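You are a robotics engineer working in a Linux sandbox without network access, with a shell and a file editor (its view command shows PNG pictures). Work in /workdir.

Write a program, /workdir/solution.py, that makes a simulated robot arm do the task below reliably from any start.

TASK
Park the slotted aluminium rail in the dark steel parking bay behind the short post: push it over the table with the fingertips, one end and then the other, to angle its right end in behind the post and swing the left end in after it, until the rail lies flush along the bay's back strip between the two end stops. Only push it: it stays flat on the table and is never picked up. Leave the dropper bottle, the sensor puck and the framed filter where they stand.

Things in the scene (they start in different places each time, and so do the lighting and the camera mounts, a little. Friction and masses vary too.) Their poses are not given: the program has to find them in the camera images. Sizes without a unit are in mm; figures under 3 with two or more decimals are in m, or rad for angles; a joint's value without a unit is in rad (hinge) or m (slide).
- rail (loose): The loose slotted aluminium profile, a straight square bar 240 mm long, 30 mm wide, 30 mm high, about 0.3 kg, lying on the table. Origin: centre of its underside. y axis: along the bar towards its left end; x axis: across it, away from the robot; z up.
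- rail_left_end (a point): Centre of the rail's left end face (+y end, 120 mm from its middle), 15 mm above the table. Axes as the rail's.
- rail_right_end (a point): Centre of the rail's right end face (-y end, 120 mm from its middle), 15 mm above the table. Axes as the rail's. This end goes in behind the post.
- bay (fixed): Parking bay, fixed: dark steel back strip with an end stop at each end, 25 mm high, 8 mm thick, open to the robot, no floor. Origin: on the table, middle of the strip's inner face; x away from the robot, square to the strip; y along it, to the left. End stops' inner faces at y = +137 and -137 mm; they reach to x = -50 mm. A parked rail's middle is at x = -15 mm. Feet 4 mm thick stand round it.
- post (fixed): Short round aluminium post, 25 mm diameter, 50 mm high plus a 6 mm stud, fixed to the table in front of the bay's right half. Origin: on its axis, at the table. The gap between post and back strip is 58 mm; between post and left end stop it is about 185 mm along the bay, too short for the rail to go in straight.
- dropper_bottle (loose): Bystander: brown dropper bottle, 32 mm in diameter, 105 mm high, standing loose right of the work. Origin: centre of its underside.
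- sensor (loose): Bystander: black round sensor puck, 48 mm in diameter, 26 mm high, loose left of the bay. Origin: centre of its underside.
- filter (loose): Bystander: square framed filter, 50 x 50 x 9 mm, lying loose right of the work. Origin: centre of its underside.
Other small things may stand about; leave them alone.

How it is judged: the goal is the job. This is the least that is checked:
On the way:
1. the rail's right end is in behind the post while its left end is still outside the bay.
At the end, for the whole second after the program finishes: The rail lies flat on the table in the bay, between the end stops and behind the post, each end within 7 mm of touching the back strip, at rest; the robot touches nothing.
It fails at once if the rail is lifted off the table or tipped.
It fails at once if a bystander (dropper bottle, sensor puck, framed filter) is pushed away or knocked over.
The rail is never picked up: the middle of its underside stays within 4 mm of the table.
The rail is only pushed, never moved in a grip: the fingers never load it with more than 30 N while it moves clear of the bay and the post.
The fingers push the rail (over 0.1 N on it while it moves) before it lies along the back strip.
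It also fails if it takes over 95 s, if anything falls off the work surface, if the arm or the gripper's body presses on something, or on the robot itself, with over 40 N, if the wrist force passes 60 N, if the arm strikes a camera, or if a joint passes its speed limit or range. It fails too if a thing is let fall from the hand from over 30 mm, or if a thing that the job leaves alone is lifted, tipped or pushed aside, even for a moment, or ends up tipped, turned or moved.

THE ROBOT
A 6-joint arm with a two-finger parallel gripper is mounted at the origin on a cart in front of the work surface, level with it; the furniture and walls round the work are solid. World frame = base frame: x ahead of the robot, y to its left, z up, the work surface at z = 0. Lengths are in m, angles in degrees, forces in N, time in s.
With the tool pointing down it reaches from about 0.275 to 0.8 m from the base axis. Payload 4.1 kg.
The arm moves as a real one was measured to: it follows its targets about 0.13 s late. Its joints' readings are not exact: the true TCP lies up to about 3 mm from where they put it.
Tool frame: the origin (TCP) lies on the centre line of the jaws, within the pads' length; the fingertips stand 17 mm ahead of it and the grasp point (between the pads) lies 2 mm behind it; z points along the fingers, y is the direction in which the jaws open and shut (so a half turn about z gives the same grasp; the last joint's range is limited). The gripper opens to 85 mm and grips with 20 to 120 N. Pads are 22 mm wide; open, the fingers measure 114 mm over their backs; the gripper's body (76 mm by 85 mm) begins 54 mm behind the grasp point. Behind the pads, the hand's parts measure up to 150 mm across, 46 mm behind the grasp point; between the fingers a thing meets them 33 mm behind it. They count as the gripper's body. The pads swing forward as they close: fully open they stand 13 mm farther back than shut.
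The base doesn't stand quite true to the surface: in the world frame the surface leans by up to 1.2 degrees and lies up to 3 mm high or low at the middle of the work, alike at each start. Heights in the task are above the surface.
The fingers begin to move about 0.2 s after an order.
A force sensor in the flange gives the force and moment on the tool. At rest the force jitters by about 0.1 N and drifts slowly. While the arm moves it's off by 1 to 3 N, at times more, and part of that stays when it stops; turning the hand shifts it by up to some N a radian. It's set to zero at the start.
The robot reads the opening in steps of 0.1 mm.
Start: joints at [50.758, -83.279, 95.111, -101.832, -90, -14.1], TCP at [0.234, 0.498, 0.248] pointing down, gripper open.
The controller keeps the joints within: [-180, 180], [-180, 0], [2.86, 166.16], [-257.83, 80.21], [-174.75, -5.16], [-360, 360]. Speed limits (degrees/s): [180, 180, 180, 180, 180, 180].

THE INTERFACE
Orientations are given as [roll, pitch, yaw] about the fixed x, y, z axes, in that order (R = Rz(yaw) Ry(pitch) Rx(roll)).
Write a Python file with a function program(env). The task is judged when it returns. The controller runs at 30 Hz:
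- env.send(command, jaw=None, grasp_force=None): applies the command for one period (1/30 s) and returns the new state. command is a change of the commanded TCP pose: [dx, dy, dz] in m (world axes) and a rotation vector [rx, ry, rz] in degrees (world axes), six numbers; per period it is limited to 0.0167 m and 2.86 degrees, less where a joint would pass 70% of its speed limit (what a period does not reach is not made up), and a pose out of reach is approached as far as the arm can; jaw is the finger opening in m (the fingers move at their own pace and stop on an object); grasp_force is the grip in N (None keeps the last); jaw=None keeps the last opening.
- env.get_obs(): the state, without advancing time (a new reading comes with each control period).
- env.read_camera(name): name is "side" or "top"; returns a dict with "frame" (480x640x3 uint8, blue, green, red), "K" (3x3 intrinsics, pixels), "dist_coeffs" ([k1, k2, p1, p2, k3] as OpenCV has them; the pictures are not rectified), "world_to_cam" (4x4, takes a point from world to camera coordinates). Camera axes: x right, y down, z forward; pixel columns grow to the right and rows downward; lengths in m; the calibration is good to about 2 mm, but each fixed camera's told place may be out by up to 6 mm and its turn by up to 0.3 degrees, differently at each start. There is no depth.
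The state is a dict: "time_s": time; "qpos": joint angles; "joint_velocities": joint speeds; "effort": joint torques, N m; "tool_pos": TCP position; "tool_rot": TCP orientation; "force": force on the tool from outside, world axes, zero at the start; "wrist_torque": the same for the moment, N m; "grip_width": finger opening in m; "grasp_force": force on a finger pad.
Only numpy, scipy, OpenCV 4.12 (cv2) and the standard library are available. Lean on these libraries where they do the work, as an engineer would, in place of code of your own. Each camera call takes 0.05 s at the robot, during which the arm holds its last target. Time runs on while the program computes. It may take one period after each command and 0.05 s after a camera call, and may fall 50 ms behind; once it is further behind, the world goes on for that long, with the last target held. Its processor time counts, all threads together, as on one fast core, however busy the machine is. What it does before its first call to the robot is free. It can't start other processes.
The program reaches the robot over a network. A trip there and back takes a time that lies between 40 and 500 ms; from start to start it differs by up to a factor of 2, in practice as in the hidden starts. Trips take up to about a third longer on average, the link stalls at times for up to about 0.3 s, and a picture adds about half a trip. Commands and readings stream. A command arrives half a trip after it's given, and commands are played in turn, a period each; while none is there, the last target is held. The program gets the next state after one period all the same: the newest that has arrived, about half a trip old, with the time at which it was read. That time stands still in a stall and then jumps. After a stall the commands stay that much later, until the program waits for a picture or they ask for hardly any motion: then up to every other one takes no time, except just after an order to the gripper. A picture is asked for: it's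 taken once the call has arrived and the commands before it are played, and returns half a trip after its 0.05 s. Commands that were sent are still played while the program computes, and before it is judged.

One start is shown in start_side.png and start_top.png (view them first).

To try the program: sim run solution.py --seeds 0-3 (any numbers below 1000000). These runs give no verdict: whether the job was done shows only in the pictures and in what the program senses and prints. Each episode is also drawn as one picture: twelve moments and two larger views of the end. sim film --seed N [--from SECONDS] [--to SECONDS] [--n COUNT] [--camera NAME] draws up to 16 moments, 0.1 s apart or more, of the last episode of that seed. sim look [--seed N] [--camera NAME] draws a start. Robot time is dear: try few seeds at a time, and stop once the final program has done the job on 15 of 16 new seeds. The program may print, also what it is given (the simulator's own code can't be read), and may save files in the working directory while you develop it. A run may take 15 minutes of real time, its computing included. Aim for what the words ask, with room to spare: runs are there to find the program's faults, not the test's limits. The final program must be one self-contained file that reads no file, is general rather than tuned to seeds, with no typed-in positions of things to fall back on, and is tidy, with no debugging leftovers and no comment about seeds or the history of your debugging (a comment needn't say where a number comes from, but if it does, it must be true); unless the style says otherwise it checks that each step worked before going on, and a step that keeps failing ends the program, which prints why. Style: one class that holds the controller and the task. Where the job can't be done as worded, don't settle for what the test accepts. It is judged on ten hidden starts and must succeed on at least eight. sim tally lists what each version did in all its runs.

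View /workdir/start_side.png

View /workdir/start_top.png

```bash
cd /workdir; ls -la; sim --help; nproc; python3 -c "import cv2,scipy;print(cv2.__version__,scipy.__version__)"
```

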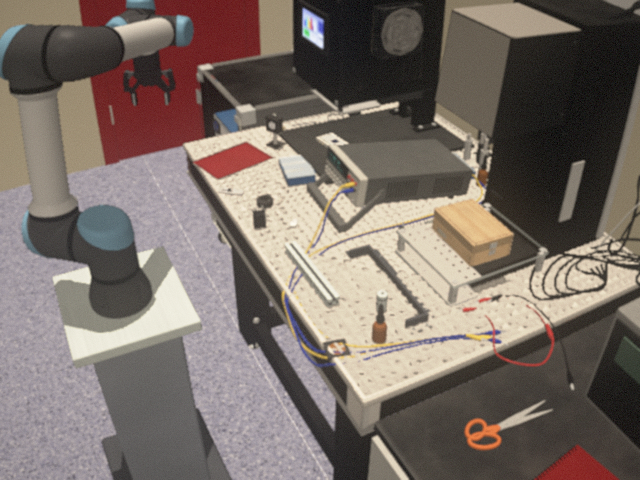

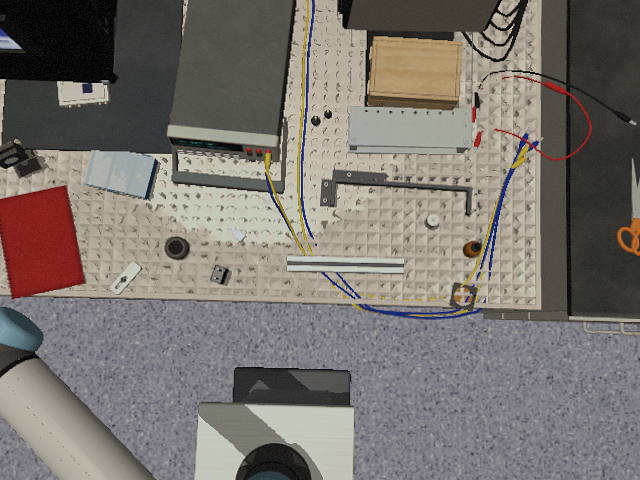

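```text
total 1096
drwxr-xr-x  3 agent agent   4096 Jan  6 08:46 .
drwxr-xr-x 23 root  root    4096 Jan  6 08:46 ..
drwxr-xr-x  2 agent agent   4096 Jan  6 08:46 pics
-rw-r--r--  1 agent agent 549717 Jan  1  1970 start_side.png
-rw-r--r--  1 agent agent 554348 Jan  1  1970 start_top.png
usage: sim [-h] {run,look,film,tally} ...

positional arguments:
  {run,look,film,tally}

options:
  -h, --help            show this help message and exit
4
4.12.0 1.16.1
```

```bash
cd /workdir; for c in run look film tally; do sim $c --help; done; ls pics; python3 -c "
import cv2
i=cv2.imread('start_top.png');cv2.imwrite('z.png',cv2.resize(i[140:330,260:520],None,fx=5,fy=5,interpolation=cv2.INTER_CUBIC))
i=cv2.imread('start_side.png');cv2.imwrite('z2.png',cv2.resize(i[200:390,240:500],None,fx=5,fy=5,interpolation=cv2.INTER_CUBIC))"
```

View /workdir/z.png

View /workdir/z2.png

```text
usage: sim run [-h] [--seeds SEEDS] [--film] program

positional arguments:
  program

options:
  -h, --help     show this help message and exit
  --seeds SEEDS
  --film
usage: sim look [-h] [--seed SEED] [--camera CAMERA]

options:
  -h, --help       show this help message and exit
  --seed SEED
  --camera CAMERA
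usage: sim film [-h] [--seed SEED] [--from START] [--to STOP] [--n N]
                [--camera CAMERA]

options:
  -h, --help       show this help message and exit
  --seed SEED
  --from START
  --to STOP
  --n N
  --camera CAMERA
usage: sim tally [-h] [program]

positional arguments:
  program

options:
  -h, --help  show this help message and exit
```

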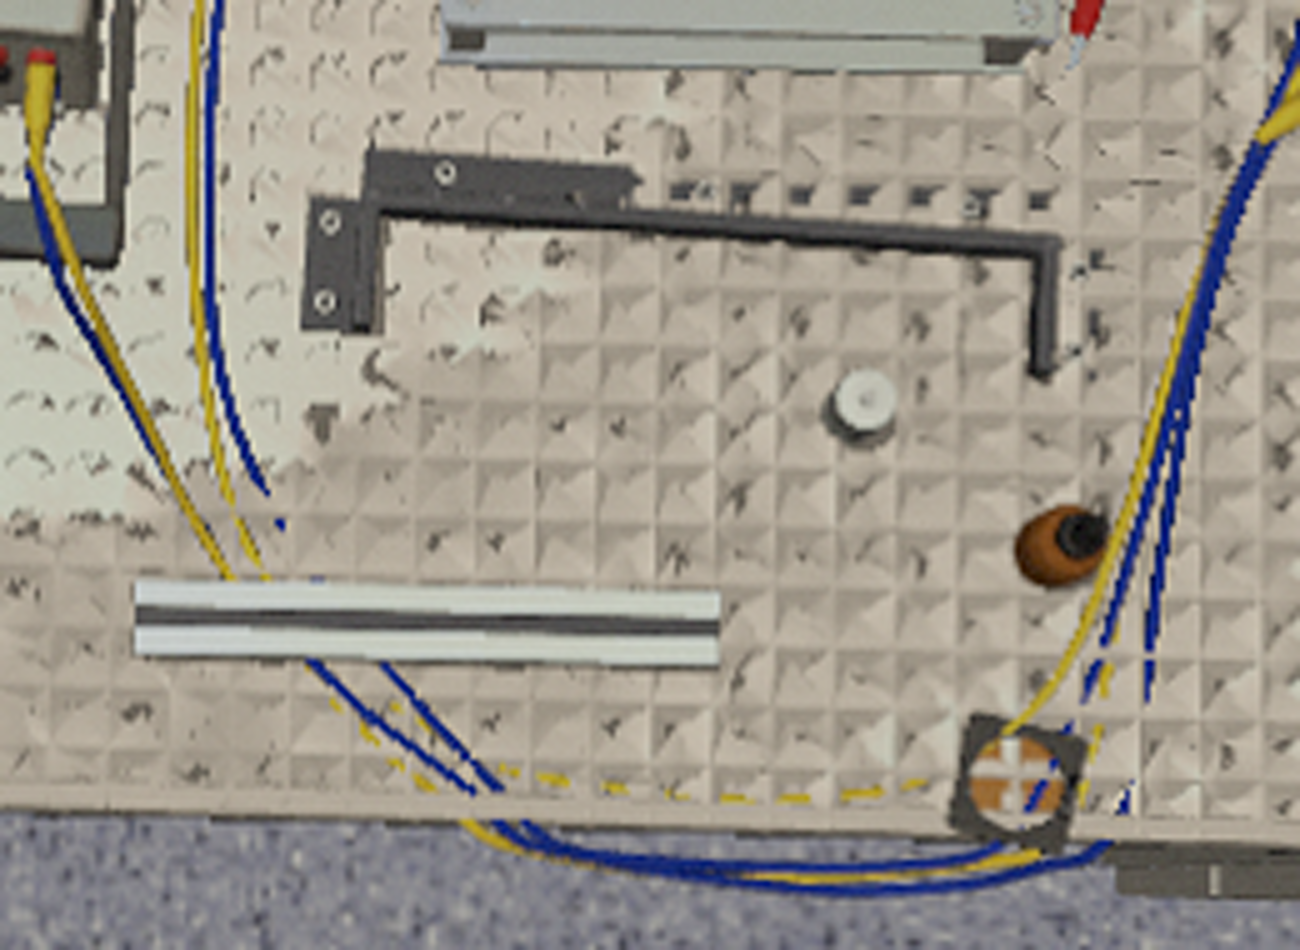

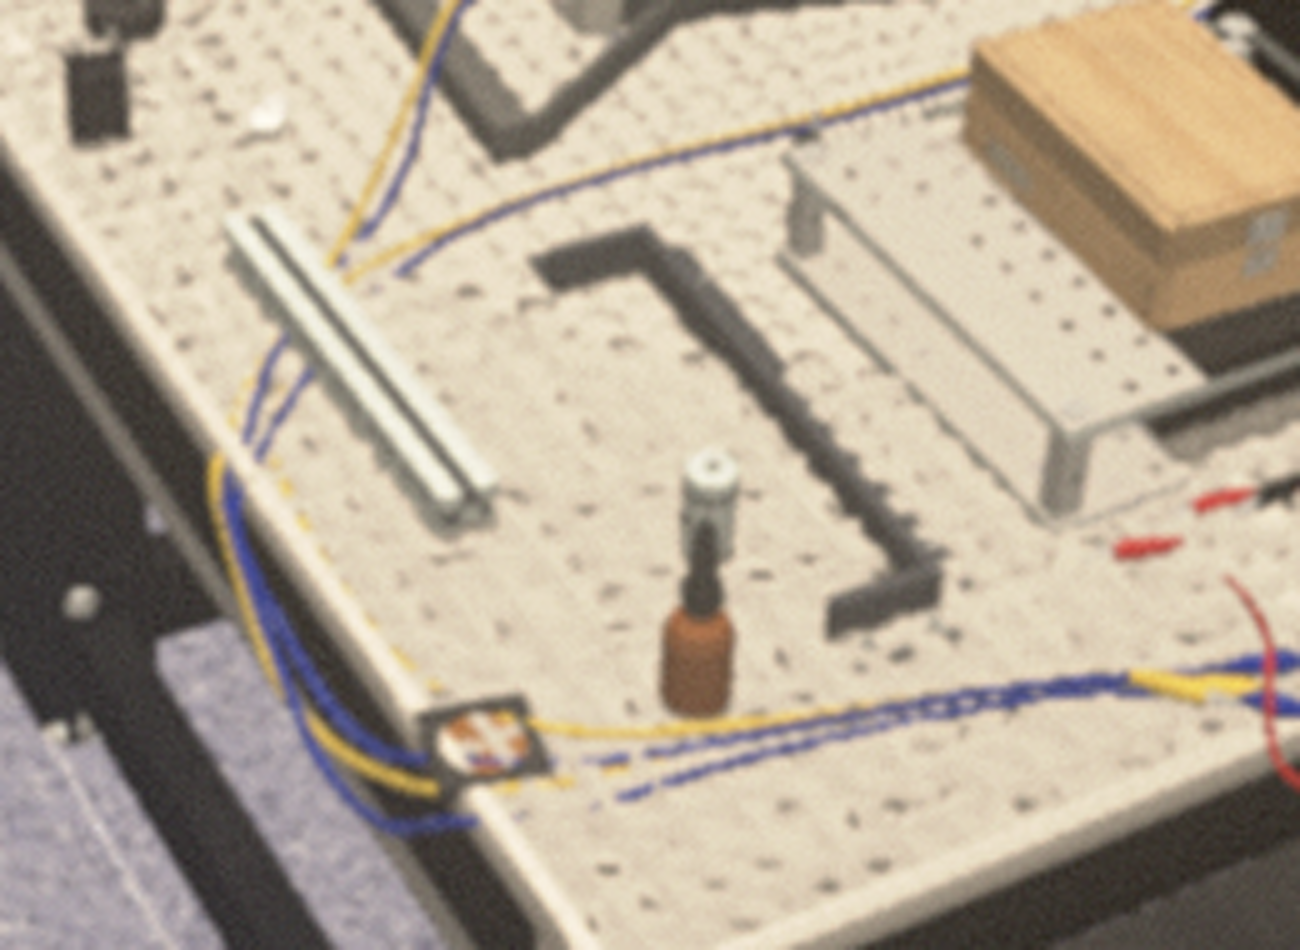

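```bash
cd /workdir; mkdir -p data; cat > cap.py <<'E'
import numpy as np, pickle, time, os
def program(env):
    o=env.get_obs(); print(o)
    d={}
    for n in ('top','side'):
        d[n]=env.read_camera(n); print(n,env.get_obs()['time_s'])
    for n in d: print({k:v for k,v in d[n].items() if k!='frame'})
    pickle.dump(d,open('data/cap_%d.pkl'%(time.time()*1000),'wb'))
E
time sim run cap.py --seeds 0-3; ls data pics; for s in 4 5; do sim look --seed $s --camera top; done; sim tally
```

```text
seed 0: ran (1.61 s)
  peaks (forces smoothed over 0.04 s; joint_speed as a share of its limit): {'wrist_N': 0.02, 'joint_speed': 0.0}
  printed:
    {'time_s': 0.0, 'qpos': array([  50.75833107,  -83.27941552,   95.11145236, -101.83155975,
            -90.00021046,  -14.1009497 ]), 'joint_velocities': array([ 0.0843721 , -0.05264625, -0.15607283, -0.09346706, -0.10928996,
            0.02242825]), 'effort': array([-2.39629862e-01, -2.80252171e+01, -2.26799407e+01, -2.51756326e+00,
           -1.37621760e-02,  1.45335996e-03]), 'tool_pos': array([0.23364835, 0.49788135, 0.24830186]), 'tool_rot': array([1.79999912e+02, 5.13988903e-04, 6.48592808e+01]), 'force': array([0., 0., 0.]), 'wrist_torque': array([-4.54392508e-05, -6.39344776e-04,  3.86746304e-04]), 'grasp_force': 0.0, 'grip_width': 0.085396}
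    top 0.1167
    side 0.2667
    {'K': array([[660.78133014,   0.        , 319.48380863],
           [  0.        , 660.78133014, 249.05045515],
           [  0.        ,   0.        ,   1.        ]]), 'dist_coeffs': array([0.08608195, 0.        , 0.        , 0.        , 0.        ]), 'world_to_cam': array([[ 0.00264404, -0.99998767, -0.00420356, -0.074737  ],
           [-0.99350716, -0.00214875, -0.11374928,  0.49941305],
           [ 0.11373884,  0.00447702, -0.99350059,  1.3029277 ],
           [ 0.        ,  0.        ,  0.        ,  1.        ]])}
    {'K': array([[651.72552624,   0.        , 326.86657903],
           [  0.        , 651.72552624, 239.94352747],
           [  0.        ,   0.        ,   1.        ]]), 'dist_coeffs': array([-0.2371789,  0.       ,  0.       ,  0.       ,  0.       ]), 'world_to_cam': array([[ 0.8812542 , -0.47179851, -0.02823471, -0.46760548],
           [-0.30269205, -0.51748911, -0.80036401,  0.12911484],
           [ 0.36299939,  0.71387057, -0.59884911,  1.51000311],
           [ 0.        ,  0.        ,  0.        ,  1.        ]])}
seed 1: ran (1.58 s)
  peaks (forces smoothed over 0.04 s; joint_speed as a share of its limit): {'wrist_N': 0.02, 'joint_speed': 0.0}
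  printed:
    {'time_s': 0.0, 'qpos': array([  50.75833107,  -83.27941552,   95.11076481, -101.83224729,
            -90.00021046,  -14.10026216]), 'joint_velocities': array([-0.03172043,  0.02919088, -0.1313123 , -0.03058417,  0.2137593 ,
            0.16891036]), 'effort': array([-2.38850839e-01, -2.80299279e+01, -2.26781627e+01, -2.51702976e+00,
           -9.79245258e-03,  3.36175113e-03]), 'tool_pos': array([0.23365286, 0.49788686, 0.24830886]), 'tool_rot': array([ 1.79999577e+02, -8.19680374e-04,  6.48585932e+01]), 'force': array([0., 0., 0.]), 'wrist_torque': array([0.00741037, 0.00493996, 0.00279231]), 'grasp_force': 0.0, 'grip_width': 0.085396}
    top 0.1083
    side 0.2417
    {'K': array([[660.78133014,   0.        , 319.48380863],
           [  0.        , 660.78133014, 249.05045515],
           [  0.        ,   0.        ,   1.        ]]), 'dist_coeffs': array([0.08608195, 0.        , 0.        , 0.        , 0.        ]), 'world_to_cam': array([[-1.92225022e-02, -9.99814495e-01, -1.21267666e-03,
            -8.18218809e-02],
           [-9.95823957e-01,  1.92540202e-02, -8.92408547e-02,
             4.68358520e-01],
           [ 8.92476490e-02, -5.07820061e-04, -9.96009337e-01,
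             1.30993593e+00],
           [ 0.00000000e+00,  0.00000000e+00,  0.00000000e+00,
             1.00000000e+00]])}
    {'K': array([[651.72552624,   0.        , 326.86657903],
           [  0.        , 651.72552624, 239.94352747],
           [  0.        ,   0.        ,   1.        ]]), 'dist_coeffs': array([-0.2371789,  0.       ,  0.       ,  0.       ,  0.       ]), 'world_to_cam': array([[ 0.8876103 , -0.46027918, -0.01705951, -0.47702731],
           [-0.29775099, -0.54514206, -0.78368647,  0.10498913],
           [ 0.35141471,  0.70068767, -0.62092229,  1.51931404],
           [ 0.        ,  0.        ,  0.        ,  1.        ]])}
seed 2: ran (1.69 s)
  peaks (forces smoothed over 0.04 s; joint_speed as a share of its limit): {'wrist_N': 0.02, 'joint_speed': 0.0}
  printed:
    {'time_s': 0.0, 'qpos': array([  50.75901862,  -83.27941552,   95.11145236, -101.83155975,
            -90.00021046,  -14.10026216]), 'joint_velocities': array([-0.05265557, -0.07562452,  0.11880297,  0.03697407,  0.13241405,
           -0.10101429]), 'effort': array([-2.39616956e-01, -2.80330945e+01, -2.26800811e+01, -2.51763487e+00,
           -1.34362085e-02, -2.57131566e-03]), 'tool_pos': array([0.23364238, 0.49788415, 0.24830186]), 'tool_rot': array([1.79999912e+02, 5.13987848e-04, 6.48592808e+01]), 'force': array([0., 0., 0.]), 'wrist_torque': array([-0.00011376,  0.00107656,  0.00081183]), 'grasp_force': 0.0, 'grip_width': 0.085396}
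    top 0.225
    side 0.3583
    {'K': array([[660.78133014,   0.        , 319.48380863],
           [  0.        , 660.78133014, 249.05045515],
           [  0.        ,   0.        ,   1.        ]]), 'dist_coeffs': array([0.08608195, 0.        , 0.        , 0.        , 0.        ]), 'world_to_cam': array([[-0.0293362 , -0.99949541, -0.01217847, -0.07125174],
           [-0.99347263,  0.03049873, -0.10991794,  0.48635703],
           [ 0.1102339 ,  0.0088744 , -0.99386605,  1.33089009],
           [ 0.        ,  0.        ,  0.        ,  1.        ]])}
    {'K': array([[651.72552624,   0.        , 326.86657903],
           [  0.        , 651.72552624, 239.94352747],
           [  0.        ,   0.        ,   1.        ]]), 'dist_coeffs': array([-0.2371789,  0.       ,  0.       ,  0.       ,  0.       ]), 'world_to_cam': array([[ 0.88830408, -0.45865326, -0.02351706, -0.47531036],
           [-0.2887652 , -0.51798602, -0.80517398,  0.15573107],
           [ 0.35711416,  0.72203024, -0.59257219,  1.51597909],
           [ 0.        ,  0.        ,  0.        ,  1.        ]])}
seed 3: ran (1.53 s)
  peaks (forces smoothed over 0.04 s; joint_speed as a share of its limit): {'wrist_N': 0.02, 'joint_speed': 0.0}
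  printed:
    {'time_s': 0.0, 'qpos': array([  50.75833107,  -83.27941552,   95.11076481, -101.83155975,
            -89.99952291,  -14.10026216]), 'joint_velocities': array([-0.08030275,  0.08347647,  0.03041817,  0.07039218, -0.00247376,
           -0.06159032]), 'effort': array([-2.42623665e-01, -2.80384147e+01, -2.26808904e+01, -2.51360457e+00,
           -1.17409995e-02, -4.98766362e-04]), 'tool_pos': array([0.23364853, 0.49788643, 0.24830766]), 'tool_rot': array([-1.79999589e+02, -3.20346658e-04,  6.48585932e+01]), 'force': array([0., 0., 0.]), 'wrist_torque': array([-0.00583377,  0.00091373,  0.00444723]), 'grasp_force': 0.0, 'grip_width': 0.085396}
    top 0.1
    side 0.2167
    {'K': array([[660.78133014,   0.        , 319.48380863],
           [  0.        , 660.78133014, 249.05045515],
           [  0.        ,   0.        ,   1.        ]]), 'dist_coeffs': array([0.08608195, 0.        , 0.        , 0.        , 0.        ]), 'world_to_cam': array([[-0.01250311, -0.99987251, -0.00993166, -0.08026345],
           [-0.99523047,  0.01340484, -0.09662617,  0.48163981],
           [ 0.09674699,  0.00867616, -0.99527119,  1.33068306],
           [ 0.        ,  0.        ,  0.        ,  1.        ]])}
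    {'K': array([[651.72552624,   0.        , 326.86657903],
           [  0.        , 651.72552624, 239.94352747],
           [  0.        ,   0.        ,   1.        ]]), 'dist_coeffs': array([-0.2371789,  0.       ,  0.       ,  0.       ,  0.       ]), 'world_to_cam': array([[ 0.89507346, -0.44561441,  0.01647146, -0.47962097],
           [-0.25721154, -0.5461113 , -0.79724818,  0.10560955],
           [ 0.36426052,  0.70935904, -0.6034269 ,  1.52011095],
           [ 0.        ,  0.        ,  0.        ,  1.        ]])}
4 run
data:
cap_1799225390998.pkl
cap_1799225391072.pkl
cap_1799225391379.pkl
cap_1799225391462.pkl

pics:
picture: /workdir/pics/look_1.png
picture: /workdir/pics/look_2.png
version 1, cap.py: 4 runs, on seeds 0-3; peak wrist force 0 N, highest fall 0 mm, largest shift of a thing to be left alone 0 mm
The program as it stands hasn't run.

real	0m7.685s
user	0m0.040s
sys	0m0.004s
```

```bash
cd /workdir; sed -i 's/; print(o)//; s/; print(n,env.get_obs.*//; /for n in d: print/d' cap.py; mv data/cap* /tmp/; i=0; for f in /tmp/cap_*; do mv $f data/s$i.pkl; i=$((i+1)); done
for s in 4 5 6 7 8 9 10 11; do sim run cap.py --seeds $s >/dev/null; mv data/cap* data/s$s.pkl; done
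cat > view.py <<'E'
import cv2,numpy as np,pickle
def ortho(c,z,x0=.28,x1=.72,y0=-.48,y1=.22,r=.001):
    xs=np.arange(x1,x0,-r);ys=np.arange(y1,y0,-r)
    X,Y=np.meshgrid(xs,ys,indexing='ij')
    P=np.stack([X,Y,np.full_like(X,z)],-1).reshape(-1,3)
    T=c['world_to_cam']
    uv=cv2.projectPoints(P,cv2.Rodrigues(T[:3,:3])[0],T[:3,3],c['K'],c['dist_coeffs'])[0].reshape(*X.shape,2).astype('f4')
    return cv2.remap(c['frame'],uv[...,0],uv[...,1],cv2.INTER_CUBIC)
if __name__=='__main__':
    I=[ortho(pickle.load(open(f'data/s{s}.pkl','rb'))['top'],.025) for s in range(12)]
    cv2.imwrite('z.png',np.vstack([np.hstack(I[i*3:i*3+3]) for i in range(4)]))
E
python3 view.py
```

View /workdir/z.png

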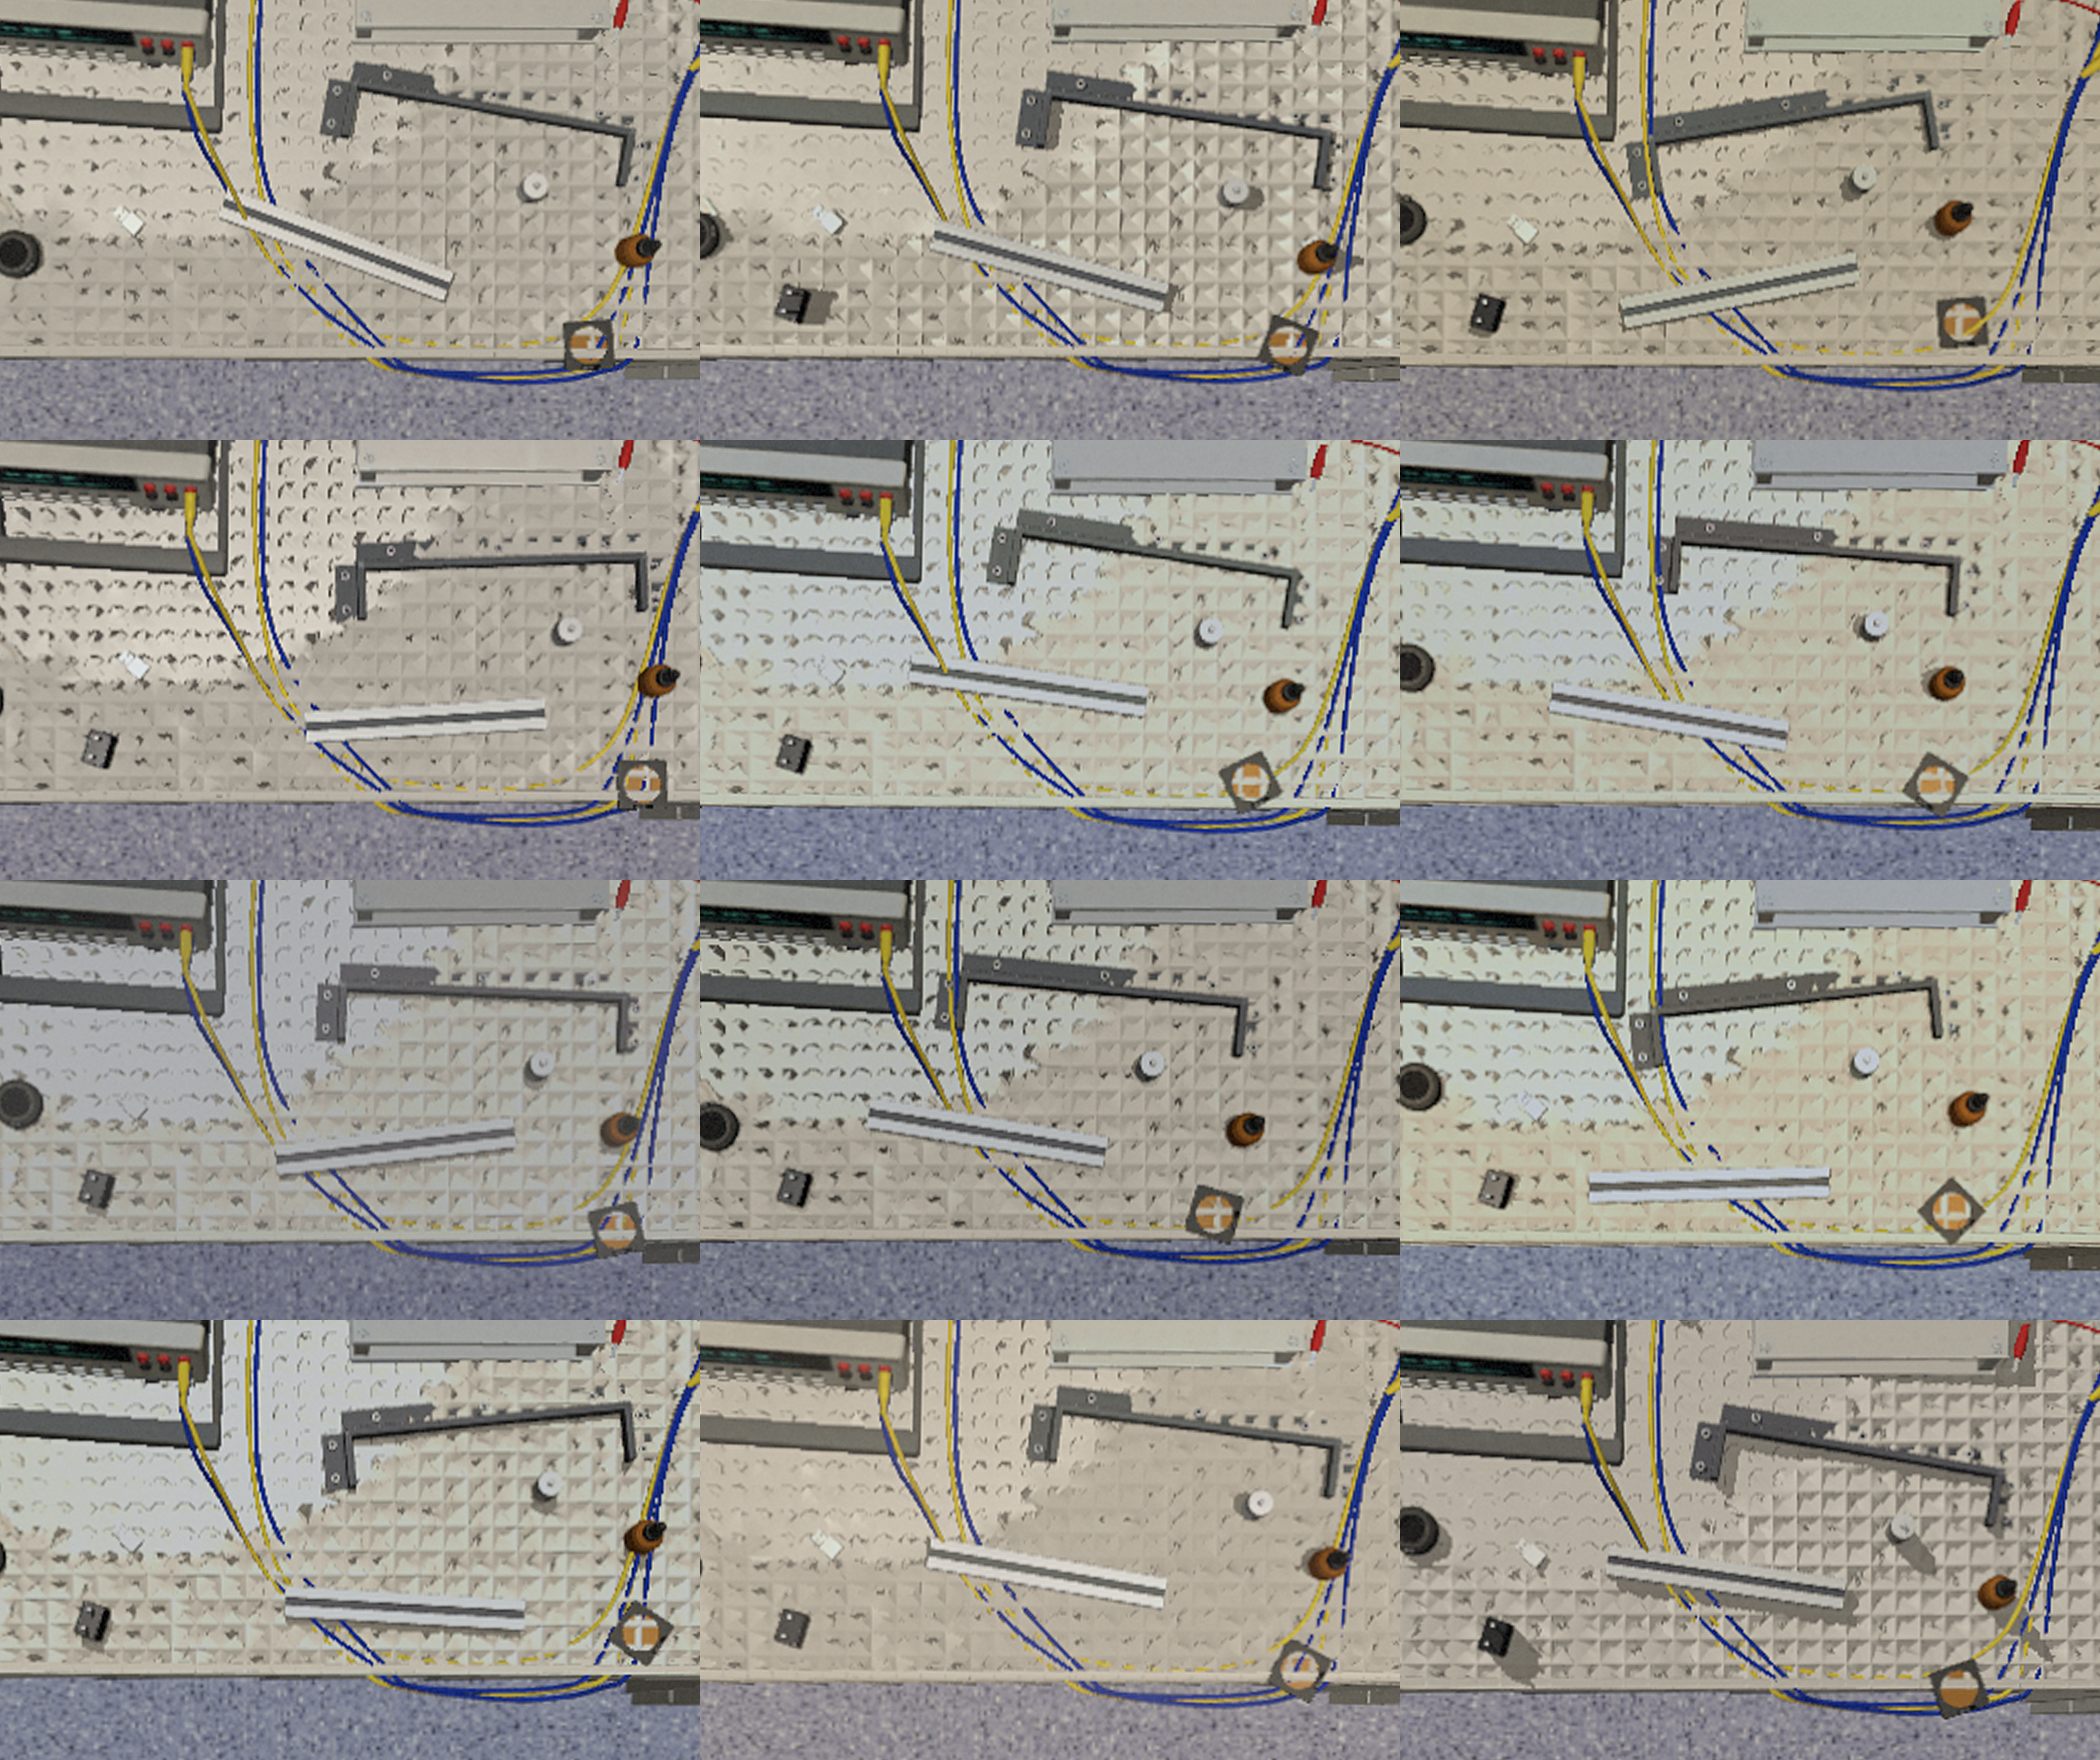

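```bash
cd /workdir; python3 -c "
from view import *
I=[ortho(pickle.load(open(f'data/s{s}.pkl','rb'))['top'],.025,.37,.68,-.46,.14,.0006) for s in (0,2,6,8,11,3)]
cv2.imwrite('z.png',np.vstack([np.hstack(I[i*2:i*2+2]) for i in range(3)]))"
```

View /workdir/z.png

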